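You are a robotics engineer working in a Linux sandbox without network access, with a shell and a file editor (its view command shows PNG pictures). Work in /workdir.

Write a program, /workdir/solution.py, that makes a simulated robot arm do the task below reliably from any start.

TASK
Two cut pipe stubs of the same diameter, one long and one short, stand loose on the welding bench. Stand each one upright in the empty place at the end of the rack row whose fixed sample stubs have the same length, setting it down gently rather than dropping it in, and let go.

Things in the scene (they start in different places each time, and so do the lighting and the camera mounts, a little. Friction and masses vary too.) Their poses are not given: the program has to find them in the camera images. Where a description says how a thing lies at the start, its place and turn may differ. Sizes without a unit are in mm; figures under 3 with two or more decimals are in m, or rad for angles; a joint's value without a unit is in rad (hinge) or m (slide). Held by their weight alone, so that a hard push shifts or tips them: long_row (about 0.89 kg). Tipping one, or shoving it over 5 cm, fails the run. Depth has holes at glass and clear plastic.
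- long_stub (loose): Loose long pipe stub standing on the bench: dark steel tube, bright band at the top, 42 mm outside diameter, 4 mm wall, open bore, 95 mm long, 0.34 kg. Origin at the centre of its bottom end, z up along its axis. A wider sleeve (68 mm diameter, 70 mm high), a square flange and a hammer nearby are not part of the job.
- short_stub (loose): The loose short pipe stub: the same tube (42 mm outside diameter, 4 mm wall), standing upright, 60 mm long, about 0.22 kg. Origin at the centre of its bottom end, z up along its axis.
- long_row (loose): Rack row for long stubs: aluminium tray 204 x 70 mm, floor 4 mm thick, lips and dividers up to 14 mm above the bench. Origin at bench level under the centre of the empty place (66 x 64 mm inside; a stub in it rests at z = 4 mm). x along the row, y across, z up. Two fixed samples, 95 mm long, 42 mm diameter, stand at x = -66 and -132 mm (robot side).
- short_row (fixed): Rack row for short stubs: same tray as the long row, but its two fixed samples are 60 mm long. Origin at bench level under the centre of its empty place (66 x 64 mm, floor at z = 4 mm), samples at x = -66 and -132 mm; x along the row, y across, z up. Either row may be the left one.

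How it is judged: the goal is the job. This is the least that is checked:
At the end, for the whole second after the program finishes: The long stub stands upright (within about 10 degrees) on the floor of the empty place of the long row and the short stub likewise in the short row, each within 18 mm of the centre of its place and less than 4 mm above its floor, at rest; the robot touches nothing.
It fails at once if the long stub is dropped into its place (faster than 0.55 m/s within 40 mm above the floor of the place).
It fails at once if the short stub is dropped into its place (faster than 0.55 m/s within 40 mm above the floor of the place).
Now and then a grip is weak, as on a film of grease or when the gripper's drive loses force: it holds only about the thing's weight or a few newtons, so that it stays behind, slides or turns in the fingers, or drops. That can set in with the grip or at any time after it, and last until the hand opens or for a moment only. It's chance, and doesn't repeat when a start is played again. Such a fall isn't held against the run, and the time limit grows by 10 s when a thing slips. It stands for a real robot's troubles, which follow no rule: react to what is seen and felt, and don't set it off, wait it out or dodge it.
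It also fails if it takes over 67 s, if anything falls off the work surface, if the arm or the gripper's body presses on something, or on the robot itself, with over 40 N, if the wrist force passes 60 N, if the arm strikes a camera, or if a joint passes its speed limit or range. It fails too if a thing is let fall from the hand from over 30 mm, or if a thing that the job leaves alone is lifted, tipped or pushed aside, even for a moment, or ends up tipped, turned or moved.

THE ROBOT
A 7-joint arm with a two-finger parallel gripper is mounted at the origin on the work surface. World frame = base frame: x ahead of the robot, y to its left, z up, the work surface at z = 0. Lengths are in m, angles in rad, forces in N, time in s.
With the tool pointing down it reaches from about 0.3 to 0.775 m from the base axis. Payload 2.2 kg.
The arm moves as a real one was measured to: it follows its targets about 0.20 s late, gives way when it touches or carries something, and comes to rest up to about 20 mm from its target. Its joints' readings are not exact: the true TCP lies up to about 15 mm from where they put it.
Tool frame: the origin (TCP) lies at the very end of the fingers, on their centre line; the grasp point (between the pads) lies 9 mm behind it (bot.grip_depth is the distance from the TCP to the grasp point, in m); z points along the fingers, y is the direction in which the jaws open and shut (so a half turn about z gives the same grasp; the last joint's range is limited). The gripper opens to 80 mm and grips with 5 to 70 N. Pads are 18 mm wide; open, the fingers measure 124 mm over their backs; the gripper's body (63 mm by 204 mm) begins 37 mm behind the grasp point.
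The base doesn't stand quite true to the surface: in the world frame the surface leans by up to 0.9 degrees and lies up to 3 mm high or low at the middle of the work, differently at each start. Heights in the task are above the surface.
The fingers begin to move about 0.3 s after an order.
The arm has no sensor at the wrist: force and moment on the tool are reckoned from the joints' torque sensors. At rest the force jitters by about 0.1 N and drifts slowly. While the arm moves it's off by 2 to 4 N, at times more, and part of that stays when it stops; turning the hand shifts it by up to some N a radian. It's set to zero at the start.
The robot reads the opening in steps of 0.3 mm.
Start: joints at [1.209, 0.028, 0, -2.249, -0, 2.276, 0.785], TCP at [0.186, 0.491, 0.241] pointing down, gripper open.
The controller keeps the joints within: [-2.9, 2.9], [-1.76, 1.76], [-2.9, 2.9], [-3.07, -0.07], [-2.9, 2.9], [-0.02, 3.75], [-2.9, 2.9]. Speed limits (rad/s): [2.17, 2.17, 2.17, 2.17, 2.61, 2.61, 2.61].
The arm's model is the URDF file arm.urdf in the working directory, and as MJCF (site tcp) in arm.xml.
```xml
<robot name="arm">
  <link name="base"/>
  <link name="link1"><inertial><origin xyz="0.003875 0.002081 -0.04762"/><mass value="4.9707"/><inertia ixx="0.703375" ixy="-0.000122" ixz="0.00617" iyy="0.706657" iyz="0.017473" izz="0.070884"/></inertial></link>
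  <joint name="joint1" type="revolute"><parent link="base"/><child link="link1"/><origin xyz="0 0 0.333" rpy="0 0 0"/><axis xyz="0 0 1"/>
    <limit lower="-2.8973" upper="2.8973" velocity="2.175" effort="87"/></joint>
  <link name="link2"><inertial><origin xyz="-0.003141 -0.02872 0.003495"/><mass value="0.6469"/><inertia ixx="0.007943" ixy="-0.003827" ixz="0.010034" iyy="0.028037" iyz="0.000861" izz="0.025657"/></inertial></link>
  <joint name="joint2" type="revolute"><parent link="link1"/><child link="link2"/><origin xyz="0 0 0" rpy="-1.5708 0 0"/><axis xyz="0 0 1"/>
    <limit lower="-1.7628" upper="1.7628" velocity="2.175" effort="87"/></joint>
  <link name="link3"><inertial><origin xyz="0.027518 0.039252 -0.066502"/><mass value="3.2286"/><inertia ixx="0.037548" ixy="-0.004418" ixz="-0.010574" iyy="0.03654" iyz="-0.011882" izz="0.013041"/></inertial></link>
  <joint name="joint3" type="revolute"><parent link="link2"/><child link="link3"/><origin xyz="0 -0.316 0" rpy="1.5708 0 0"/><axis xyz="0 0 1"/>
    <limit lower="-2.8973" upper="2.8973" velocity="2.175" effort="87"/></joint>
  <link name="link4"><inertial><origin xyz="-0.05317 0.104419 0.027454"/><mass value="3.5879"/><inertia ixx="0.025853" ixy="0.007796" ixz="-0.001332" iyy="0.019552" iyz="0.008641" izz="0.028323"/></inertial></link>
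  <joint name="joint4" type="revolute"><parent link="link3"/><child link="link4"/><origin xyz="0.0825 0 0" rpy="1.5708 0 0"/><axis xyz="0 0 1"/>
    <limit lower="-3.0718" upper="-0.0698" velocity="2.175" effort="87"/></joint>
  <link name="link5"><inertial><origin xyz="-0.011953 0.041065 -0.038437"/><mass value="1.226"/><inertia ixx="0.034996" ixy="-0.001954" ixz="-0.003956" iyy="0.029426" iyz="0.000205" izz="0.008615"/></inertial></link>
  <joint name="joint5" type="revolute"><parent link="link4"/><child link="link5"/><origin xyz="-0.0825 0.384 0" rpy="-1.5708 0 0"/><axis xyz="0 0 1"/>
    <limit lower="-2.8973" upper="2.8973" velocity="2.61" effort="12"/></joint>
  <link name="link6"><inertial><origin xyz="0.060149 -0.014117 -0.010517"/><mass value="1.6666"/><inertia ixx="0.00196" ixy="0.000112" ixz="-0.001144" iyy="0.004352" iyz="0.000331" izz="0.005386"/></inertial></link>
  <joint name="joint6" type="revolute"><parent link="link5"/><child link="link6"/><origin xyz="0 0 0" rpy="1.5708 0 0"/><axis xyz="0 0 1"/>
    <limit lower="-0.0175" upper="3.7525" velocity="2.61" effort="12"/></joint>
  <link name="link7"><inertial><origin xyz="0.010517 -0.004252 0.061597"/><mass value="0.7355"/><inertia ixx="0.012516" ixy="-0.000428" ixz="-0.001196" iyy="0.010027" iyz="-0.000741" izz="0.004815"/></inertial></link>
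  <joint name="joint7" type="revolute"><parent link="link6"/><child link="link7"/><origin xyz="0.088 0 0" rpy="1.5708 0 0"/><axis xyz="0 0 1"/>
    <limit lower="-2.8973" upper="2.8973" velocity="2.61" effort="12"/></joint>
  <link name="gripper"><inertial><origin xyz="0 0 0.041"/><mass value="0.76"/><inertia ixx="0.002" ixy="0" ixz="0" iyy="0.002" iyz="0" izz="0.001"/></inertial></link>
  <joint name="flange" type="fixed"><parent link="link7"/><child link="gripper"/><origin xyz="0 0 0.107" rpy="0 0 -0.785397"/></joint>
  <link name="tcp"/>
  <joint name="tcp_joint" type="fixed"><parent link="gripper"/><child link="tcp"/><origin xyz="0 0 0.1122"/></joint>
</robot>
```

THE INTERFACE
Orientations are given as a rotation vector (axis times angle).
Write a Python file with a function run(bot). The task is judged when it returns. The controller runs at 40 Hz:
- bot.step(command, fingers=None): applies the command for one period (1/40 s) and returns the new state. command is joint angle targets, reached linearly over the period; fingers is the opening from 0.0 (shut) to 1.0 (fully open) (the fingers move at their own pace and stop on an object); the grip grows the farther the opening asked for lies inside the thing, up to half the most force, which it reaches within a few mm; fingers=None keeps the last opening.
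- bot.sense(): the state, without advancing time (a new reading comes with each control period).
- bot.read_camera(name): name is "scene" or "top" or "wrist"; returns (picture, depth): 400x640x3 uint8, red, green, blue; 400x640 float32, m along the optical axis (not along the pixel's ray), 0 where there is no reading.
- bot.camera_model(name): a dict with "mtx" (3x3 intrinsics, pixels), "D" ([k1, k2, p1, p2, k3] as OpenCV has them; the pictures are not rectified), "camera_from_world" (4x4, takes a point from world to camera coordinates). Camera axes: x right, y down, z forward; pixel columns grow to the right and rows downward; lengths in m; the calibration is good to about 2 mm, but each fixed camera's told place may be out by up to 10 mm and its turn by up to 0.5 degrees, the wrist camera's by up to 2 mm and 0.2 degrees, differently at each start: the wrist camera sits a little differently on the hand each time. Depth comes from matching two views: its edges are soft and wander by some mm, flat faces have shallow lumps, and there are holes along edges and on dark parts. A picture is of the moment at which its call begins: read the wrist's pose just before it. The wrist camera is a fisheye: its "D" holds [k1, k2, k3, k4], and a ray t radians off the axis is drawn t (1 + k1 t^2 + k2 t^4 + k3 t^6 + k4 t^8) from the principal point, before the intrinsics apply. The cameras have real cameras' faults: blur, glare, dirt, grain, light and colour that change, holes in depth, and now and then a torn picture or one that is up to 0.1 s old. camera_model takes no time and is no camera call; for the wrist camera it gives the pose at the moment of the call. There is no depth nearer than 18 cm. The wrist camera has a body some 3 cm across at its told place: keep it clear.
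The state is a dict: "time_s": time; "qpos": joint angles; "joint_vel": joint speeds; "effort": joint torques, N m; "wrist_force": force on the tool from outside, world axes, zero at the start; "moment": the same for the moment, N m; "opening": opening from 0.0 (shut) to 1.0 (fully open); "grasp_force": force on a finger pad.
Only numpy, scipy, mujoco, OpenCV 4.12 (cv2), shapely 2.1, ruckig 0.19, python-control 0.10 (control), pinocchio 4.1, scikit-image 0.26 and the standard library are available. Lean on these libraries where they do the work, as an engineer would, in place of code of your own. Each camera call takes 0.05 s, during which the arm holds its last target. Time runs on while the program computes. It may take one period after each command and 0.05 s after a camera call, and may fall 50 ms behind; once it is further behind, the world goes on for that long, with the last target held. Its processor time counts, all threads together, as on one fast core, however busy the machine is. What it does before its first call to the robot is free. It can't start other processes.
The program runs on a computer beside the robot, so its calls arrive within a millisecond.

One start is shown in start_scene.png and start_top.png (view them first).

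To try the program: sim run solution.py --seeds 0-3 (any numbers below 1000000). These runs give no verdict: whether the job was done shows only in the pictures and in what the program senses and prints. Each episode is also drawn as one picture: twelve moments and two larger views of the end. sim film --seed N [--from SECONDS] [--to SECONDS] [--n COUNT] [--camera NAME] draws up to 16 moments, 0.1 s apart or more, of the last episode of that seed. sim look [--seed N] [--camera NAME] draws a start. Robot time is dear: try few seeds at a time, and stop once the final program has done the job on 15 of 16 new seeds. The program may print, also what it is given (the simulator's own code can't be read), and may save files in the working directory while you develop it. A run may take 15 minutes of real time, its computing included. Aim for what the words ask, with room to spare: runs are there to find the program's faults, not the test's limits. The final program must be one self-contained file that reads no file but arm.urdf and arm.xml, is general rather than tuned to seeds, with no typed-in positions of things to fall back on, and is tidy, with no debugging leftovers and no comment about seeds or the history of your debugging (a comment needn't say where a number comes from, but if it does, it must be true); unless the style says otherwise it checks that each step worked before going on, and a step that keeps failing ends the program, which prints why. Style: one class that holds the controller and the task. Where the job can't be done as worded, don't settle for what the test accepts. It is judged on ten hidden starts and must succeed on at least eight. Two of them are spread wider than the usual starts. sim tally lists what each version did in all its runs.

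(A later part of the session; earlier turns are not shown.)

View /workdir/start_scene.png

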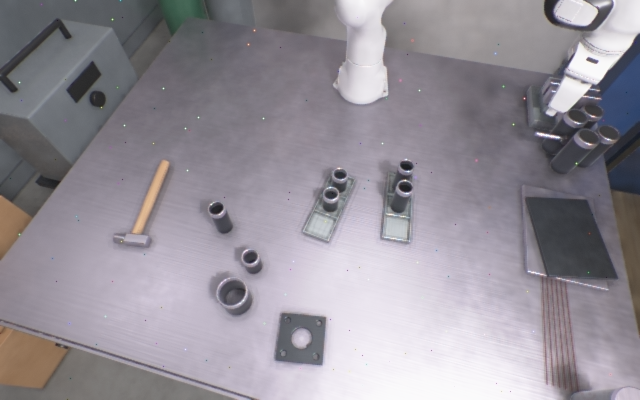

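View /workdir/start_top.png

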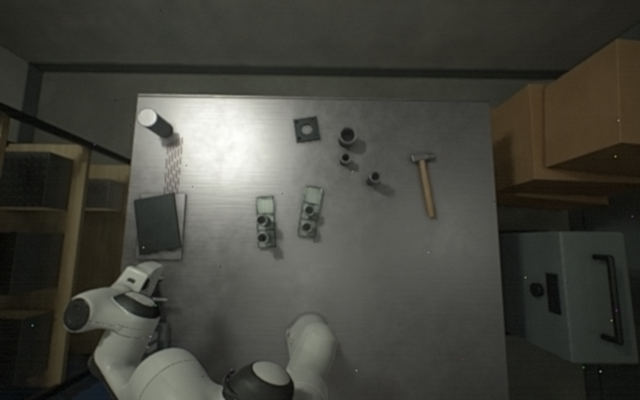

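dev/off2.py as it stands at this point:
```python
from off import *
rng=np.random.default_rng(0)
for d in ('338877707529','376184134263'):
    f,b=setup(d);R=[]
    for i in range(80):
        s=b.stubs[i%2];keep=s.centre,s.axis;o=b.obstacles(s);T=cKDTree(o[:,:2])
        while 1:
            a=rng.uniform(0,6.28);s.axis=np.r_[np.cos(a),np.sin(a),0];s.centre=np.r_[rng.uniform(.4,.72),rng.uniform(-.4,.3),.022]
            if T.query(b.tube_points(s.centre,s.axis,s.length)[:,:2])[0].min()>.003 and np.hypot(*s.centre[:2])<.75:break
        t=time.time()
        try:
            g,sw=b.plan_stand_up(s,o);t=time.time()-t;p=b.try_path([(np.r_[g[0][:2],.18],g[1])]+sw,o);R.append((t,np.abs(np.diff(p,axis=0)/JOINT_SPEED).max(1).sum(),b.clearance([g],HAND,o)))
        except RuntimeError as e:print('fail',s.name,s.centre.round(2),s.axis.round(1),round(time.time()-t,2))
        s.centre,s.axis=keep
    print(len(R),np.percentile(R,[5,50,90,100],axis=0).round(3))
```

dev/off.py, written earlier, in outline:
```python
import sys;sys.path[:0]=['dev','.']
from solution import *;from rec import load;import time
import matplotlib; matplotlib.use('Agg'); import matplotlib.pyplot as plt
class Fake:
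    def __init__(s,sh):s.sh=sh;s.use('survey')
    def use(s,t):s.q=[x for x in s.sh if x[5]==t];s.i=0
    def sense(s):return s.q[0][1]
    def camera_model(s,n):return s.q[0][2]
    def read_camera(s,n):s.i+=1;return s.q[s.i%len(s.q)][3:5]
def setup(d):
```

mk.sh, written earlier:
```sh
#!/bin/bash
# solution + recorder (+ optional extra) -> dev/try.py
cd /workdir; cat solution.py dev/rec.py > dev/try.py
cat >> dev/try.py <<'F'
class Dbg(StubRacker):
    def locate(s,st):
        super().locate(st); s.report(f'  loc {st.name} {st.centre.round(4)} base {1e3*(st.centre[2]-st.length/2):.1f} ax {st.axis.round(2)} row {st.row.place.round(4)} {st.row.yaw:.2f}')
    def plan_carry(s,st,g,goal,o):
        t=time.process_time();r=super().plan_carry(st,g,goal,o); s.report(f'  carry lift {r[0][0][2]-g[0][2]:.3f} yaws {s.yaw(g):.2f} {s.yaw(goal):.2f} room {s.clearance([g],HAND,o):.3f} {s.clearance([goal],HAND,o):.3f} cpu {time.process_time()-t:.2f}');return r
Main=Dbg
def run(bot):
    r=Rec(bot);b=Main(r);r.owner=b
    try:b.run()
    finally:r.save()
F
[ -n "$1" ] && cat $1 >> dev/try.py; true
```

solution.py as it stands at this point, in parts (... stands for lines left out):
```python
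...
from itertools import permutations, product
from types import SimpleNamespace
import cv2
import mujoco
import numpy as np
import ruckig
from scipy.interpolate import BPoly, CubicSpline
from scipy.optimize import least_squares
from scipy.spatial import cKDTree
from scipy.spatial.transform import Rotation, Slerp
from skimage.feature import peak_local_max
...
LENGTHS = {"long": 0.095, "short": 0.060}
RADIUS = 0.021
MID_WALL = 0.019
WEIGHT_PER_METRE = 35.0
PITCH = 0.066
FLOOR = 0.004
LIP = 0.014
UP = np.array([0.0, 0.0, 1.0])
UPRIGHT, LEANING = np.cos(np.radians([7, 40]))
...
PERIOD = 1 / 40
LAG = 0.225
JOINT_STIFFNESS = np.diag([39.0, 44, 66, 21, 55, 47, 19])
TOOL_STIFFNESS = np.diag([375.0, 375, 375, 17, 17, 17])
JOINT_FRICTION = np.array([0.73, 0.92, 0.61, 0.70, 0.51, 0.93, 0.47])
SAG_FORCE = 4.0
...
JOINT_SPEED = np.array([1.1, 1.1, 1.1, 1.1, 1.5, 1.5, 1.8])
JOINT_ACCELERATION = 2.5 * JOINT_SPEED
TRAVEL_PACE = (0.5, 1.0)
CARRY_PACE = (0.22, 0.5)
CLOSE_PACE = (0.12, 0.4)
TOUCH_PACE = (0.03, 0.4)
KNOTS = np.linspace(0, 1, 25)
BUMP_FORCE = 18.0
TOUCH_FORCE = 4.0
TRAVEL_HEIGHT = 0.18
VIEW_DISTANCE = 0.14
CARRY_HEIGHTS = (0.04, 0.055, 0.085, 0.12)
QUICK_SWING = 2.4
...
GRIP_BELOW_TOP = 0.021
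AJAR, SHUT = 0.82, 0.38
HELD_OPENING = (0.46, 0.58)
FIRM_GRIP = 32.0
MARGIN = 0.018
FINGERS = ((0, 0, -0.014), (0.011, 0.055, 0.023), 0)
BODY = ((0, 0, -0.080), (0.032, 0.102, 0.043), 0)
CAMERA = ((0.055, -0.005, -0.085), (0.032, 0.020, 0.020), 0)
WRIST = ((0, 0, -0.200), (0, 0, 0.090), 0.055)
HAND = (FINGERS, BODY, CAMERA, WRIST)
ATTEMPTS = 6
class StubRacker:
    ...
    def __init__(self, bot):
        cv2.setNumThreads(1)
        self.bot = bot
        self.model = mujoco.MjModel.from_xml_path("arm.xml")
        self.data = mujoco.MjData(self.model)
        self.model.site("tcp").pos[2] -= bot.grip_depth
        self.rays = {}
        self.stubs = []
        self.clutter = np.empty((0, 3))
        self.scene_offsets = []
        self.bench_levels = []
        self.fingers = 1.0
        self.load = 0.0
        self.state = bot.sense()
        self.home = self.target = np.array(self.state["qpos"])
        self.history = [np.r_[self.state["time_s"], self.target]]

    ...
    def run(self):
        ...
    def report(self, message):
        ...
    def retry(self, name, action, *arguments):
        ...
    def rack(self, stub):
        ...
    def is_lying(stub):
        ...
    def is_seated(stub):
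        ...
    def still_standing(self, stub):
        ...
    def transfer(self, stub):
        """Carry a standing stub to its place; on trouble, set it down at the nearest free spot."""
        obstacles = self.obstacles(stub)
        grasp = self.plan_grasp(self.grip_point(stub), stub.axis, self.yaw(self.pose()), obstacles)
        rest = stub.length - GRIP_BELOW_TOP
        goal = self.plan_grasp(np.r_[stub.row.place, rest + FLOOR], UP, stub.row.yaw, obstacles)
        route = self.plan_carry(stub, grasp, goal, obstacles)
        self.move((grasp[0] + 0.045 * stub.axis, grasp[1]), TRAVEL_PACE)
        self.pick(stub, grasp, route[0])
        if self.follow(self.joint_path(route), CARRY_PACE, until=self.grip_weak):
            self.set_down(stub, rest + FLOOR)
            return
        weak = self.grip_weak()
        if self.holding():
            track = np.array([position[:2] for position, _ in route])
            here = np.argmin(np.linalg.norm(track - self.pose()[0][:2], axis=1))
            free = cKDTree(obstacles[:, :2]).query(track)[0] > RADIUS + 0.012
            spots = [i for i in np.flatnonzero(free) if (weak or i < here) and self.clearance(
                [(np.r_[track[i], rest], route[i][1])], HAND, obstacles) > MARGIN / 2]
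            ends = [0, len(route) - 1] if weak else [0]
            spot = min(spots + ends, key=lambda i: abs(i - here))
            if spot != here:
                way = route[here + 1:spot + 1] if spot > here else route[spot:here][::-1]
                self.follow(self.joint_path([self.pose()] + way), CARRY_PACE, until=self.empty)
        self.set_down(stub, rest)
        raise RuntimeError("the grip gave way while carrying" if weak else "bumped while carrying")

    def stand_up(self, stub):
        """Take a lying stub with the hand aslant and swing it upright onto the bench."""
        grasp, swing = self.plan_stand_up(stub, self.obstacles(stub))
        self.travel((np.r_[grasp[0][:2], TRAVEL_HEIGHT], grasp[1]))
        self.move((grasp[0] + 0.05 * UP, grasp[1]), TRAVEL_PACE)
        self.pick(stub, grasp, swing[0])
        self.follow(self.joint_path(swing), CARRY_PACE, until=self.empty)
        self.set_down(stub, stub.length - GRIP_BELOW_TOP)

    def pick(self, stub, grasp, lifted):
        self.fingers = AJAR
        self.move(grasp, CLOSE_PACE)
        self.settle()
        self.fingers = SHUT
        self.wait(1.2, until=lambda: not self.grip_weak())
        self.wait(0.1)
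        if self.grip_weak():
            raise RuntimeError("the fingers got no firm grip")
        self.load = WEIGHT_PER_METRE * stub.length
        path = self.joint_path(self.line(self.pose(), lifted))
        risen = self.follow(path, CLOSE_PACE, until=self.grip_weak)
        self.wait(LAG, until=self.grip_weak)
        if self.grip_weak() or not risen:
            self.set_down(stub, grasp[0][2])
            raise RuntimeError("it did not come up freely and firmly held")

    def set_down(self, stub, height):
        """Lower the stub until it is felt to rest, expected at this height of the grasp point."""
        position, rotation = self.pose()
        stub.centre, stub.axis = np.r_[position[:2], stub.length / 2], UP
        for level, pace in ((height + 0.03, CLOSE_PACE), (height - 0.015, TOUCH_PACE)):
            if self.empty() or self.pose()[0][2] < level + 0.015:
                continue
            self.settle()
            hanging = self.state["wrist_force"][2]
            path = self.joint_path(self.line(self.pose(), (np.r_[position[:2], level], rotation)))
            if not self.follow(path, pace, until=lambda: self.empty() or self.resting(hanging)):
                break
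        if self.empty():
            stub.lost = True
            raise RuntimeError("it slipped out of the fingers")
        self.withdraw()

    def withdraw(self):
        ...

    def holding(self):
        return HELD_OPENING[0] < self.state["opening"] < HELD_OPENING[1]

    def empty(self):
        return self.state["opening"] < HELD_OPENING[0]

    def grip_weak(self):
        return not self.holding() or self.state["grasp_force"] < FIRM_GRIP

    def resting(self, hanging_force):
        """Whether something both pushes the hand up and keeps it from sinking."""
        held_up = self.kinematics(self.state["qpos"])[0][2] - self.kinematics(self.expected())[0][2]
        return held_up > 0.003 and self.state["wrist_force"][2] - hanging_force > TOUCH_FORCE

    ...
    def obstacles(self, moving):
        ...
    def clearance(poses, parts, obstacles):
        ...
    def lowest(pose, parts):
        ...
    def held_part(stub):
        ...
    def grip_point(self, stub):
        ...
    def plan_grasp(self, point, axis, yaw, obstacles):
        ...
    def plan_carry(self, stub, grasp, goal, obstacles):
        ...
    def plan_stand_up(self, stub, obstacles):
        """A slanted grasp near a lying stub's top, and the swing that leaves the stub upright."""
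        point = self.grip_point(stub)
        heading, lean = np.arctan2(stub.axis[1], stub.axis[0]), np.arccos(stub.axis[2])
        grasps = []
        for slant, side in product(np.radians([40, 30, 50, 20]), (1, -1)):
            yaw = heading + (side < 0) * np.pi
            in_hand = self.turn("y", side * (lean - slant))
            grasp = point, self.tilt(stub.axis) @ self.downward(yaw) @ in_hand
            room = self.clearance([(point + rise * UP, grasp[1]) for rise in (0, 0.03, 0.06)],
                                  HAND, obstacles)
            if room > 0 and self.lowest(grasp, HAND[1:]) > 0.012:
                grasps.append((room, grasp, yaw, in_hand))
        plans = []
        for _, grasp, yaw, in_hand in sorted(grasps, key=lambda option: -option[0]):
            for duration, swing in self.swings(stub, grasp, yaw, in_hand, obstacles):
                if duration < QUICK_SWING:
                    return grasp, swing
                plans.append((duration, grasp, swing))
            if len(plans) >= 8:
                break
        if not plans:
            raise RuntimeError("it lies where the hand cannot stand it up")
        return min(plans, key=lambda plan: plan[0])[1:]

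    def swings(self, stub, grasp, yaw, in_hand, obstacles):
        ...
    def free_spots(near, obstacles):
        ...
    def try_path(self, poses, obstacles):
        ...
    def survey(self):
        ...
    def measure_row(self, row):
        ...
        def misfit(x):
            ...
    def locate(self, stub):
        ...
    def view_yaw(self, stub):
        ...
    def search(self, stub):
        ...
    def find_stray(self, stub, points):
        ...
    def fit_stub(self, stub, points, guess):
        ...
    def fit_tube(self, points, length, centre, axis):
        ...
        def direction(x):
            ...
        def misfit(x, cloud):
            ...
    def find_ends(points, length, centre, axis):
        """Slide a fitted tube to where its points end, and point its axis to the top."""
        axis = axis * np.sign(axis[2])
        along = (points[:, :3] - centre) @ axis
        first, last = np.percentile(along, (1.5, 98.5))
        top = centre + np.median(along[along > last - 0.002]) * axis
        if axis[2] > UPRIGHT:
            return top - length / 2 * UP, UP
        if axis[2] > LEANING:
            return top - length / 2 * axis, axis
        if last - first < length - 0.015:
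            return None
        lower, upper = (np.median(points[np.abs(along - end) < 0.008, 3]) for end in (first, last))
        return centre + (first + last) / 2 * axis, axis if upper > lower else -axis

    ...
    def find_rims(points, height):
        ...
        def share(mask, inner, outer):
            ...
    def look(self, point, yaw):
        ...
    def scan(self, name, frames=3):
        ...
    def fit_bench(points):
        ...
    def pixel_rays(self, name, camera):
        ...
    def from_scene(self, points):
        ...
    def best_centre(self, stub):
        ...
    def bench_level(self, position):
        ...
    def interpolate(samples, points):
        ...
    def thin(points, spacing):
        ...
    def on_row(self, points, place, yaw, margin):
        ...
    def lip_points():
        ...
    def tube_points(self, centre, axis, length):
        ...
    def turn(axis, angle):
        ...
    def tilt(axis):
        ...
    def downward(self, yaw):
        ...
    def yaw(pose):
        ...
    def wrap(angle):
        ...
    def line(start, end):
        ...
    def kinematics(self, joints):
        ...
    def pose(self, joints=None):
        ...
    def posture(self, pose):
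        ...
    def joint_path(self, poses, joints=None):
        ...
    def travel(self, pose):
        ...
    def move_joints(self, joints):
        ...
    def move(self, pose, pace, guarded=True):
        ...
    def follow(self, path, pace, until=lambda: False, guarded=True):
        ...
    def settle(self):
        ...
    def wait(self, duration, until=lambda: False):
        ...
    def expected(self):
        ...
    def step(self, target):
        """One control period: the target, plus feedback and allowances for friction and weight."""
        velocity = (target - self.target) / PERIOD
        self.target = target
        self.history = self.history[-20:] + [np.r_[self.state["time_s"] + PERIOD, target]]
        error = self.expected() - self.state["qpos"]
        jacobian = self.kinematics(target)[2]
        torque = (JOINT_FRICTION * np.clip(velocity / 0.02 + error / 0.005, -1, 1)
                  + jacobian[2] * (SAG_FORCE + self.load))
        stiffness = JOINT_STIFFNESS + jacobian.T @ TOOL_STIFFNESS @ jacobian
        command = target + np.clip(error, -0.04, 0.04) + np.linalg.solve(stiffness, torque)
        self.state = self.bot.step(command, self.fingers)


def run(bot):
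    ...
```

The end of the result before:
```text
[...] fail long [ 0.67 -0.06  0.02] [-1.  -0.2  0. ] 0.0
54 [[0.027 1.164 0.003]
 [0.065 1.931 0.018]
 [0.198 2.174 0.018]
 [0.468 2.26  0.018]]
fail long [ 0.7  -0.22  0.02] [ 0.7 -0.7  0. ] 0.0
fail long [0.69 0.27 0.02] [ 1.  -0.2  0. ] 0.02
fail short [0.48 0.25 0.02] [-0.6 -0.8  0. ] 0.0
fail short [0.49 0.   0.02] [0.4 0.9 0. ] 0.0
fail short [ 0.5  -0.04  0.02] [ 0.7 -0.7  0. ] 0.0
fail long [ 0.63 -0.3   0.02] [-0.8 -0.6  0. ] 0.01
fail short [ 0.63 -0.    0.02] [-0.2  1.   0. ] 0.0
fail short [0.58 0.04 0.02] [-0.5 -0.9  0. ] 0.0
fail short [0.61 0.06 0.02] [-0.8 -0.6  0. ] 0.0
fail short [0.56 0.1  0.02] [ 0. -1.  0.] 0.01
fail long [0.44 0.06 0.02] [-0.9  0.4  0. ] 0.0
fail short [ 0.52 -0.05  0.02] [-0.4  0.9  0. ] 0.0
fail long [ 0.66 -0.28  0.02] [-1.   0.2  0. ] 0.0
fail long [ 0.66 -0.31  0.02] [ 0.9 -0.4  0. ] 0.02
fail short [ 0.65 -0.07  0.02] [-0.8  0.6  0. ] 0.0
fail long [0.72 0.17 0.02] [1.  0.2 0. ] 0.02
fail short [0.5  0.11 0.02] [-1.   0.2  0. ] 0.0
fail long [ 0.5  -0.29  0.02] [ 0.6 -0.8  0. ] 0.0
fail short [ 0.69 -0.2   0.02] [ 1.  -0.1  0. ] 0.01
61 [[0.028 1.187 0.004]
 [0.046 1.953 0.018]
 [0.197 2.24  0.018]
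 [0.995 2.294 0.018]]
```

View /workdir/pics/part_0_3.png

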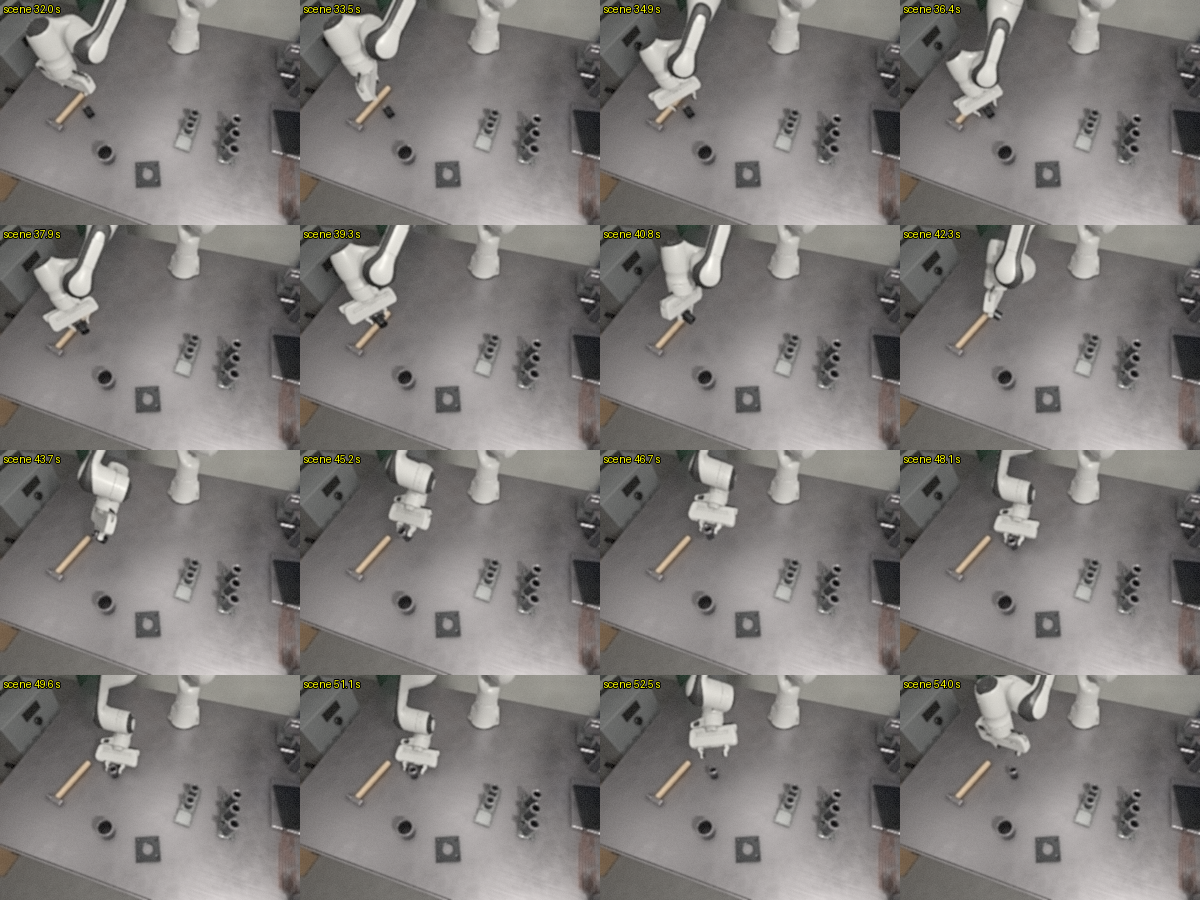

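```bash
cd /workdir; sed -i 's/np.radians(\[40, 30, 50, 20\])/np.radians([40, 30, 50, 20, 10, 0])/' solution.py; OMP_NUM_THREADS=1 python dev/off2.py | grep -v namespace | grep -v fail
cat > dev/fault.py <<'E'
CARRY_HEIGHTS=(0.027,0.04,0.055,0.085,0.12)
class Fault(Dbg):
    """long: pretend the pad force fell mid-carry; short: leave it on the lip of its place."""
    n=0;t0=None;lip=0
    def pick(s,*a):
        super().pick(*a);s.n+=1;s.t0=s.state['time_s']
    def grip_weak(s):
        return super().grip_weak() or (s.n==1 and s.load>0 and 1.5<s.state['time_s']-s.t0<4)
    def transfer(s,st):
        keep=st.row.place
        if s.n>=1 and not hasattr(st,'lip') and (st.name=='short')==(s.stubs[0].row.yaw>0):
            st.lip=1;st.row.place=keep+[0.004,-.024]
        try:super().transfer(st)
        finally:st.row.place=keep
Main=Fault
E
dev/mk.sh dev/fault.py; sim run dev/try.py --seeds 7-8; dev/mk.sh dev/tip.py; sim run dev/try.py --seeds 9
```

```text
56 [[0.031 1.166 0.003]
 [0.056 1.931 0.018]
 [0.222 2.173 0.018]
 [0.768 2.26  0.018]]
66 [[0.031 1.202 0.005]
 [0.063 1.957 0.018]
 [0.202 2.226 0.018]
 [0.972 2.294 0.018]]
seed 7: ran (35.47 s, 1.97 s of it while the program computed)
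  peaks (forces smoothed over 0.04 s; joint_speed as a share of its limit): {'wrist_N': 6.6, 'joint_speed': 0.42}
  printed:
      6.4 s    loc long [ 0.4566 -0.1557  0.047 ] base -0.5 ax [0. 0. 1.] row [0.6236 0.3643] -0.08
      6.4 s    carry lift 0.040 yaws -0.08 -0.08 room 0.018 0.018 cpu 0.23
     16.5 s  long stub: the grip gave way while carrying
     17.7 s    loc long [0.6231 0.0948 0.0467] base -0.8 ax [0. 0. 1.] row [0.6236 0.3643] -0.08
     17.7 s    carry lift 0.041 yaws -0.08 -0.08 room 0.018 0.018 cpu 0.14
     28.3 s  long stub: it is not where it was expected
     31.3 s    loc long [0.6334 0.45   0.0223] base -25.2 ax [ 0.09  1.   -0.  ] row [0.6236 0.3643] -0.08
     31.3 s  long stub lies on its side
     31.3 s  long stub: it lies where the hand cannot stand it up
     32.1 s    loc long [0.6333 0.4502 0.0223] base -25.2 ax [ 0.09  1.   -0.  ] row [0.6236 0.3643] -0.08
     32.1 s  long stub lies on its side
     32.1 s  long stub: it lies where the hand cannot stand it up
     32.9 s    loc long [0.6332 0.4502 0.0223] base -25.2 ax [0.09 1.   0.  ] row [0.6236 0.3643] -0.08
     32.9 s  long stub lies on its side
     32.9 s  long stub: it lies where the hand cannot stand it up
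     33.7 s    loc long [0.6334 0.4502 0.0223] base -25.2 ax [ 0.1  1.  -0. ] row [0.6236 0.3643] -0.08
     33.7 s  long stub lies on its side
     33.7 s  long stub: it lies where the hand cannot stand it up
     33.7 s  giving up: long stub: it lies where the hand cannot stand it up (6 attempts)
    REC dev/runs/237874137897
seed 8: ran (47.32 s, 1.14 s of it while the program computed)
  peaks (forces smoothed over 0.04 s; joint_speed as a share of its limit): {'wrist_N': 8.76, 'joint_speed': 0.64}
  printed:
      5.8 s    loc long [ 0.5223 -0.0745  0.0462] base -1.3 ax [0. 0. 1.] row [0.4848 0.2401] 0.09
      5.8 s    carry lift 0.041 yaws 0.09 0.09 room 0.018 0.018 cpu 0.16
     16.2 s  long stub: the grip gave way while carrying
     17.5 s    loc long [0.4865 0.2388 0.0529] base 5.4 ax [0. 0. 1.] row [0.4843 0.2409] 0.09
     17.5 s  long stub stands 3.1 mm from the centre of its place
     20.2 s    loc short [ 0.5956 -0.3449  0.0302] base 0.2 ax [0. 0. 1.] row [0.5283 0.3978] -0.04
     20.2 s    carry lift 0.040 yaws -0.04 -0.21 room 0.018 0.018 cpu 0.44
     34.3 s    loc short [0.5374 0.3809 0.0401] base 10.1 ax [0.04 0.39 0.92] row [0.5277 0.3979] -0.04
     34.3 s  short stub: it does not stand on the floor of its place
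     34.9 s    loc short [0.5378 0.3812 0.0402] base 10.2 ax [0.03 0.38 0.92] row [0.5279 0.3979] -0.04
     34.9 s    carry lift 0.027 yaws -1.12 -0.04 room 0.014 0.018 cpu 0.02
     45.6 s    loc short [0.5297 0.3973 0.0332] base 3.2 ax [0. 0. 1.] row [0.5278 0.3979] -0.04
     45.6 s  short stub stands 2.0 mm from the centre of its place
     45.6 s  done: both stubs stand in their places
    REC dev/runs/248665178485
seed 7 drawn, picture: /workdir/pics/film_17_7.png
seed 8 drawn, picture: /workdir/pics/film_17_8.png
2 run
seed 9: ran (61.09 s, 0.89 s of it while the program computed)
  peaks (forces smoothed over 0.04 s; joint_speed as a share of its limit): {'wrist_N': 8.54, 'joint_speed': 0.67}
  printed:
       fit (428, 430) 0.074 [173.8, 286.8]
      6.7 s    loc long [ 0.4894 -0.3337  0.0469] base -0.6 ax [0. 0. 1.] row [0.55   0.3309] 0.09
     14.7 s  tipped long 5.39
       fit (736, 736) 0.091 [164.4, 258.9]
       fit (743, 743) 0.091 [164.4, 259.3]
     17.6 s    loc long [ 0.4816 -0.3267  0.0226] base -24.9 ax [ 0.62 -0.78  0.  ] row [0.55   0.3309] 0.09
     17.6 s  long stub lies on its side
       fit (373, 374) 0.074 [178.1, 297.4]
     32.5 s    loc long [ 0.5015 -0.3518  0.0471] base -0.4 ax [0. 0. 1.] row [0.55   0.3309] 0.09
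     32.5 s    carry lift 0.040 yaws 0.09 0.09 room 0.018 0.018 cpu 0.02
       fit (145, 145) 0.012 [269.9, 325.6]
     45.4 s    loc long [0.5523 0.3292 0.0525] base 5.0 ax [0. 0. 1.] row [0.5496 0.3315] 0.09
     45.4 s  long stub stands 3.5 mm from the centre of its place
       fit (309, 309) 0.041 [148.0, 303.0]
     48.1 s    loc short [ 0.436  -0.1782  0.0303] base 0.3 ax [0. 0. 1.] row [0.5612 0.1249] 0.13
     48.1 s    carry lift 0.040 yaws 0.13 0.13 room 0.018 0.018 cpu 0.03
       fit (117, 117) 0.005 [324.1, 324.8]
     59.3 s    loc short [0.5622 0.1228 0.0343] base 4.3 ax [0. 0. 1.] row [0.5612 0.1243] 0.13
     59.3 s  short stub stands 1.8 mm from the centre of its place
     59.3 s  done: both stubs stand in their places
    REC dev/runs/308969848988
seed 9 drawn, picture: /workdir/pics/film_18_9.png
1 run
```

```bash
cd /workdir; python - <<'E'
s=open('solution.py').read()
def rep(a,b):
    global s
    assert s.count(a)==1,a
    s=s.replace(a,b)
a=s.index("        if self.follow(self.joint_path(route), CARRY_PACE, until=self.grip_weak):");b=s.index("    def stand_up(")
s=s[:a]+'''        if self.follow(self.joint_path(route), CARRY_PACE, until=self.grip_weak):
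            on_lip = self.lower(rest + FLOOR) > rest + LIP - 0.0035
            if self.grip_weak() or not on_lip:
                self.let_go(stub)
                return
            self.move(route[-1], CLOSE_PACE, guarded=False)
        weak = self.grip_weak()
        if self.holding():
            self.seek_landing(route, rest, obstacles, onward=weak)
        self.lower(rest)
        self.let_go(stub)
        if weak:
            raise RuntimeError("the grip gave way while carrying")
        self.measure_row(stub.row)
        raise RuntimeError("it met something on the way into its place")

    def seek_landing(self, route, rest, obstacles, onward):
        """Go back along the route, or onward if allowed, to the nearest spot fit for landing."""
        track = np.array([position[:2] for position, _ in route])
        distance = np.linalg.norm(track - self.pose()[0][:2], axis=1)
        here = np.argmin(distance)
        free = np.flatnonzero(cKDTree(obstacles[:, :2]).query(track)[0] > RADIUS + 0.012)
        spots = [0, len(route) - 1] + [i for i in free if self.clearance(
            [(np.r_[track[i], rest], route[i][1])], HAND, obstacles) > MARGIN / 2]
        spot = min((i for i in spots if onward or i < max(here, 1)), key=lambda i: distance[i])
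        if spot != here or spot not in free:
            way = route[here + 1:spot + 1] if spot > here else route[spot:max(here, spot + 1)][::-1]
            self.follow(self.joint_path([self.pose()] + way), CARRY_PACE, until=self.empty)

'''+s[b:]
rep("        self.set_down(stub, stub.length - GRIP_BELOW_TOP)\n","        self.lower(stub.length - GRIP_BELOW_TOP)\n        self.let_go(stub)\n")
rep("            self.set_down(stub, grasp[0][2])\n","            self.lower(grasp[0][2])\n            self.let_go(stub)\n")
rep('''    def set_down(self, stub, height):
        """Lower the stub until it is felt to rest, expected at this height of the grasp point."""
        position, rotation = self.pose()
        stub.centre, stub.axis = np.r_[position[:2], stub.length / 2], UP
''','''    def lower(self, height):
        """Sink towards this height until the stub is felt to rest; returns the height reached."""
        position, rotation = self.pose()
''')
rep('''                break
        if self.empty():
''','''                break
        return self.pose(self.state["qpos"])[0][2]

    def let_go(self, stub):
        stub.centre, stub.axis = np.r_[self.pose()[0][:2], stub.length / 2], UP
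        if self.empty():
''')
# a dip in the pad force is remembered until the next grip
rep('''        self.wait(1.2, until=lambda: not self.grip_weak())
        self.wait(0.1)
        if self.grip_weak():
            raise RuntimeError("the fingers got no firm grip")
        self.load = WEIGHT_PER_METRE * stub.length
''','''        self.wait(1.2, until=self.firm)
        self.wait(0.1)
        if not self.firm():
            raise RuntimeError("the fingers got no firm grip")
        self.load, self.faltered = WEIGHT_PER_METRE * stub.length, False
''')
rep('''    def grip_weak(self):
        return not self.holding() or self.state["grasp_force"] < FIRM_GRIP
''','''    def firm(self):
        return self.holding() and self.state["grasp_force"] > FIRM_GRIP

    def grip_weak(self):
        """Whether the grip has failed to be firm, even for a moment, since it was taken."""
        return self.faltered
''')
rep("        self.load = 0.0\n        self.state","        self.load = 0.0\n        self.faltered = False\n        self.state")
rep("        self.state = self.bot.step(command, self.fingers)\n","        self.state = self.bot.step(command, self.fingers)\n        self.faltered = self.faltered or not self.firm()\n")
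rep("        lower, upper = (np.median(points[np.abs(along - end) < 0.008, 3]) for end in (first, last))\n        return centre + (first + last) / 2 * axis, axis if upper > lower else -axis",
"        # A lying stub's top is the end with the bright band.\n        shine = [np.median(points[np.abs(along - end) < 0.008, 3]) for end in (first, last)]\n        return centre + (first + last) / 2 * axis, axis if shine[1] > shine[0] else -axis")
open('solution.py','w').write(s)
s=open('dev/mk.sh').read()
s=s.replace("Main=Dbg","""    def lower(s,h):
        r=super().lower(h);s.report(f'  touch {1e3*(r-h):.1f}');return r
Main=Dbg""");open('dev/mk.sh','w').write(s)
E
cat > dev/off3.py <<'E'
from off import *
import glob,pickle
for d in sorted(glob.glob('dev/runs/*')):
    if not glob.glob(d+'/s0000.pk'):continue
    try:sh=pickle.load(open(d+'/s0000.pk','rb'))[:5]
    except Exception:continue
    f=Fake([x[:5]+('survey',) for x in sh]);b=StubRacker(f);P=b.scan('scene',5)
    print(d,[[round(float(s),2) for c,s in b.find_rims(P,L)] for L in(.095,.06)])
for r in (.28,.32,.36,.74,.76,.775,.79,.8):
    print(r,[b.try_path(b.line((np.r_[r*np.cos(a),r*np.sin(a),.24],b.downward(0)),(np.r_[r*np.cos(a),r*np.sin(a),.039],b.downward(0))),np.ones((1,3))*9) is not None for a in(-1,0,.7)])
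E
OMP_NUM_THREADS=1 python dev/off3.py; dev/mk.sh dev/fault.py; sim run dev/try.py --seeds 7;  dev/mk.sh; sim run dev/try.py --seeds 10-15
```

```text
dev/runs/237874137897 [[0.66, 0.58, 0.57], [0.66, 0.63, 0.53, 0.3]]
dev/runs/248665178485 [[0.71, 0.57, 0.5], [0.68, 0.61, 0.52]]
dev/runs/308969848988 [[0.71, 0.71, 0.61], [0.67, 0.59, 0.43, 0.29, 0.25]]
dev/runs/338877707529 [[0.6, 0.6, 0.58], [0.64, 0.56, 0.52, 0.26]]
dev/runs/376184134263 [[0.56, 0.51, 0.49], [0.7, 0.62, 0.62, 0.26]]
dev/runs/521261991576 [[0.6, 0.58, 0.49], [0.66, 0.62, 0.58, 0.25]]
dev/runs/523077503605 [[0.67, 0.58, 0.56], [0.76, 0.62, 0.59]]
dev/runs/523890625366 [[0.56, 0.51, 0.49], [0.7, 0.62, 0.62, 0.26]]
dev/runs/564314590810 [[0.62, 0.59, 0.49], [0.62, 0.6, 0.41, 0.27, 0.26]]
dev/runs/701174580579 [[0.6, 0.58, 0.49], [0.66, 0.62, 0.58, 0.25]]
dev/runs/706045087123 [[0.71, 0.57, 0.5], [0.68, 0.61, 0.52]]
dev/runs/717074726062 [[0.66, 0.58, 0.57], [0.66, 0.63, 0.53, 0.3]]
dev/runs/737463924416 [[0.71, 0.71, 0.61], [0.67, 0.59, 0.43, 0.29, 0.25]]
dev/runs/975752553798 [[0.6, 0.6, 0.58], [0.64, 0.56, 0.52, 0.26]]
dev/runs/977333506418 [[0.59, 0.52, 0.42, 0.29], [0.68, 0.61, 0.51]]
dev/runs/977460093249 [[0.61, 0.57, 0.47], [0.81, 0.64, 0.54]]
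0.28 [False, False, False]
0.32 [False, False, False]
0.36 [True, True, True]
0.74 [True, True, True]
0.76 [True, True, True]
0.775 [True, True, True]
0.79 [True, True, True]
0.8 [False, False, False]
seed 7: ran (61.46 s, 1.26 s of it while the program computed)
  peaks (forces smoothed over 0.04 s; joint_speed as a share of its limit): {'wrist_N': 7.14, 'joint_speed': 0.37}
  printed:
      6.4 s    loc long [ 0.4566 -0.1557  0.047 ] base -0.5 ax [0. 0. 1.] row [0.6236 0.3643] -0.08
      6.4 s    carry lift 0.040 yaws -0.08 -0.08 room 0.018 0.018 cpu 0.22
     14.8 s    touch -0.5
     16.5 s  long stub: the grip gave way while carrying
     17.7 s    loc long [0.6231 0.0948 0.0467] base -0.8 ax [0. 0. 1.] row [0.6236 0.3643] -0.08
     17.7 s    carry lift 0.041 yaws -0.08 -0.08 room 0.018 0.018 cpu 0.13
     25.5 s    touch 10.4
     29.6 s    touch 0.9
     32.6 s  long stub: it met something on the way into its place
     34.1 s    loc long [0.6443 0.2611 0.0469] base -0.6 ax [0. 0. 1.] row [0.6236 0.3643] -0.08
     34.1 s    carry lift 0.041 yaws -0.08 -0.08 room 0.018 0.018 cpu 0.07
     41.3 s    touch 0.7
     44.4 s    loc long [0.6238 0.3654 0.0514] base 3.9 ax [0. 0. 1.] row [0.6235 0.3643] -0.08
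     44.4 s  long stub stands 1.2 mm from the centre of its place
     47.3 s    loc short [ 0.6013 -0.3558  0.0301] base 0.1 ax [0. 0. 1.] row [0.6484 0.183 ] 0.10
     47.3 s    carry lift 0.040 yaws 0.10 0.10 room 0.018 0.018 cpu 0.20
     56.6 s    touch 1.6
     59.7 s    loc short [0.652  0.1827 0.0343] base 4.3 ax [0. 0. 1.] row [0.6481 0.184 ] 0.10
     59.7 s  short stub stands 4.1 mm from the centre of its place
     59.7 s  done: both stubs stand in their places
    REC dev/runs/444136365827
seed 7 drawn, picture: /workdir/pics/film_19_7.png
1 run
seed 10: ran (34.37 s, 0.57 s of it while the program computed)
  peaks (forces smoothed over 0.04 s; joint_speed as a share of its limit): {'wrist_N': 7.73, 'joint_speed': 0.39}
  printed:
      6.6 s    loc long [ 0.4953 -0.3391  0.0467] base -0.8 ax [0. 0. 1.] row [0.6143 0.1343] -0.10
      6.6 s    carry lift 0.041 yaws -0.10 -0.10 room 0.018 0.018 cpu 0.02
     15.8 s    touch -1.0
     18.7 s    loc long [0.6163 0.1347 0.0517] base 4.2 ax [0. 0. 1.] row [0.6144 0.1355] -0.10
     18.7 s  long stub stands 2.0 mm from the centre of its place
     20.7 s    loc short [ 0.6827 -0.1296  0.03  ] base -0.0 ax [0. 0. 1.] row [0.5785 0.3139] 0.11
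     20.7 s    carry lift 0.040 yaws 0.11 0.11 room 0.018 0.018 cpu 0.05
     29.6 s    touch 1.2
     32.6 s    loc short [0.5809 0.3146 0.0341] base 4.1 ax [0. 0. 1.] row [0.5781 0.3139] 0.11
     32.6 s  short stub stands 2.8 mm from the centre of its place
     32.6 s  done: both stubs stand in their places
    REC dev/runs/485021333320
seed 11: ran (34.67 s, 0.72 s of it while the program computed)
  peaks (forces smoothed over 0.04 s; joint_speed as a share of its limit): {'wrist_N': 7.21, 'joint_speed': 0.37}
  printed:
      6.6 s    loc long [ 0.407  -0.2537  0.0467] base -0.8 ax [0. 0. 1.] row [0.6703 0.0398] -0.14
      6.6 s    carry lift 0.041 yaws -0.14 -0.14 room 0.018 0.018 cpu 0.06
     15.4 s    touch 0.8
     18.4 s    loc long [0.6716 0.0383 0.0519] base 4.4 ax [0. 0. 1.] row [0.6702 0.0409] -0.14
     18.4 s  long stub stands 2.9 mm from the centre of its place
     20.3 s    loc short [ 0.4831 -0.1571  0.03  ] base 0.0 ax [0. 0. 1.] row [0.6723 0.2388] -0.11
     20.3 s    carry lift 0.040 yaws -0.11 -0.11 room 0.018 0.018 cpu 0.16
     29.7 s    touch 1.9
     32.9 s    loc short [0.6746 0.2373 0.0347] base 4.7 ax [0. 0. 1.] row [0.6721 0.2392] -0.11
     32.9 s  short stub stands 3.1 mm from the centre of its place
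     32.9 s  done: both stubs stand in their places
    REC dev/runs/487667773073
seed 12: ran (35.57 s, 0.52 s of it while the program computed)
  peaks (forces smoothed over 0.04 s; joint_speed as a share of its limit): {'wrist_N': 10.71, 'joint_speed': 0.43}
  printed:
      6.6 s    loc long [ 0.6622 -0.2581  0.047 ] base -0.5 ax [0. 0. 1.] row [0.5067 0.3061] -0.10
      6.6 s    carry lift 0.041 yaws -0.10 -0.10 room 0.018 0.018 cpu 0.02
     15.8 s    touch 0.7
     18.7 s    loc long [0.5096 0.3051 0.0523] base 4.8 ax [0. 0. 1.] row [0.5068 0.306 ] -0.09
     18.7 s  long stub stands 3.0 mm from the centre of its place
     21.7 s    loc short [ 0.4479 -0.3561  0.0301] base 0.1 ax [0. 0. 1.] row [0.4984 0.1535] -0.11
     21.7 s    carry lift 0.040 yaws -0.11 -0.11 room 0.018 0.018 cpu 0.02
     30.7 s    touch 2.3
     33.8 s    loc short [0.5009 0.1523 0.0348] base 4.8 ax [0. 0. 1.] row [0.4986 0.1532] -0.11
     33.8 s  short stub stands 2.6 mm from the centre of its place
     33.8 s  done: both stubs stand in their places
    REC dev/runs/487691050260
seed 13: ran (42.03 s, 0.57 s of it while the program computed)
  peaks (forces smoothed over 0.04 s; joint_speed as a share of its limit): {'wrist_N': 8.17, 'joint_speed': 0.36}
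  printed:
      6.1 s    loc long [ 0.6809 -0.1703  0.0461] base -1.4 ax [0. 0. 1.] row [0.5988 0.3671] -0.07
      6.1 s    carry lift 0.041 yaws -0.07 -0.07 room 0.018 0.018 cpu 0.02
     10.5 s    touch -7.8
     12.2 s  long stub: it did not come up freely and firmly held
     13.2 s    loc long [ 0.6811 -0.173   0.0461] base -1.4 ax [0. 0. 1.] row [0.5988 0.3671] -0.07
     13.2 s    carry lift 0.041 yaws -0.07 -0.07 room 0.018 0.018 cpu 0.02
     22.7 s    touch -0.8
     25.7 s    loc long [0.6007 0.3657 0.0512] base 3.7 ax [0. 0. 1.] row [0.5988 0.367 ] -0.07
     25.7 s  long stub stands 2.3 mm from the centre of its place
     28.4 s    loc short [ 0.58   -0.2604  0.0299] base -0.1 ax [0. 0. 1.] row [0.6614 0.181 ] -0.15
     28.4 s    carry lift 0.040 yaws -0.15 -0.15 room 0.018 0.018 cpu 0.02
     37.1 s    touch 0.9
     40.3 s    loc short [0.6632 0.1787 0.0341] base 4.1 ax [0. 0. 1.] row [0.6612 0.1819] -0.15
     40.3 s  short stub stands 3.7 mm from the centre of its place
     40.3 s  done: both stubs stand in their places
    REC dev/runs/504838035634
seed 14: ran (32.21 s, 0.38 s of it while the program computed)
  peaks (forces smoothed over 0.04 s; joint_speed as a share of its limit): {'wrist_N': 8.75, 'joint_speed': 0.4}
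  printed:
      5.8 s    loc long [ 0.5102 -0.0351  0.047 ] base -0.5 ax [0. 0. 1.] row [0.5739 0.285 ] 0.11
      5.8 s    carry lift 0.040 yaws 0.11 0.11 room 0.018 0.018 cpu 0.04
     14.0 s    touch 1.1
     16.9 s    loc long [0.5754 0.284  0.052 ] base 4.5 ax [0. 0. 1.] row [0.5737 0.2855] 0.11
     16.9 s  long stub stands 2.3 mm from the centre of its place
     19.3 s    loc short [ 0.6533 -0.2224  0.03  ] base 0.0 ax [0. 0. 1.] row [0.5886 0.095 ] 0.07
     19.3 s    carry lift 0.040 yaws 0.07 0.07 room 0.018 0.018 cpu 0.02
     27.4 s    touch 1.6
     30.5 s    loc short [0.5904 0.0933 0.0344] base 4.4 ax [0. 0. 1.] row [0.5881 0.0961] 0.07
     30.5 s  short stub stands 3.6 mm from the centre of its place
     30.5 s  done: both stubs stand in their places
    REC dev/runs/522810856089
seed 15: ran (35.43 s, 0.4 s of it while the program computed)
  peaks (forces smoothed over 0.04 s; joint_speed as a share of its limit): {'wrist_N': 7.87, 'joint_speed': 0.39}
  printed:
      6.4 s    loc long [ 0.5348 -0.3591  0.046 ] base -1.5 ax [0. 0. 1.] row [0.6026 0.2196] -0.14
      6.4 s    carry lift 0.041 yaws -0.14 -0.14 room 0.018 0.018 cpu 0.02
     16.0 s    touch -0.8
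     19.0 s    loc long [0.6054 0.2203 0.0514] base 3.9 ax [0. 0. 1.] row [0.6025 0.2206] -0.13
     19.0 s  long stub stands 2.9 mm from the centre of its place
     21.2 s    loc short [ 0.5111 -0.13    0.0297] base -0.3 ax [0. 0. 1.] row [0.5926 0.3746] -0.05
     21.2 s    carry lift 0.040 yaws -0.05 -0.05 room 0.018 0.018 cpu 0.10
     30.6 s    touch 2.2
     33.8 s    loc short [0.594  0.376  0.0341] base 4.1 ax [0. 0. 1.] row [0.5924 0.3748] -0.04
     33.8 s  short stub stands 2.1 mm from the centre of its place
     33.8 s  done: both stubs stand in their places
    REC dev/runs/526292286799
seed 10 drawn, picture: /workdir/pics/film_25_10.png
seed 11 drawn, picture: /workdir/pics/film_25_11.png
seed 12 drawn, picture: /workdir/pics/film_25_12.png
seed 13 drawn, picture: /workdir/pics/film_25_13.png
seed 14 drawn, picture: /workdir/pics/film_25_14.png
seed 15 drawn, picture: /workdir/pics/film_25_15.png
6 run
```

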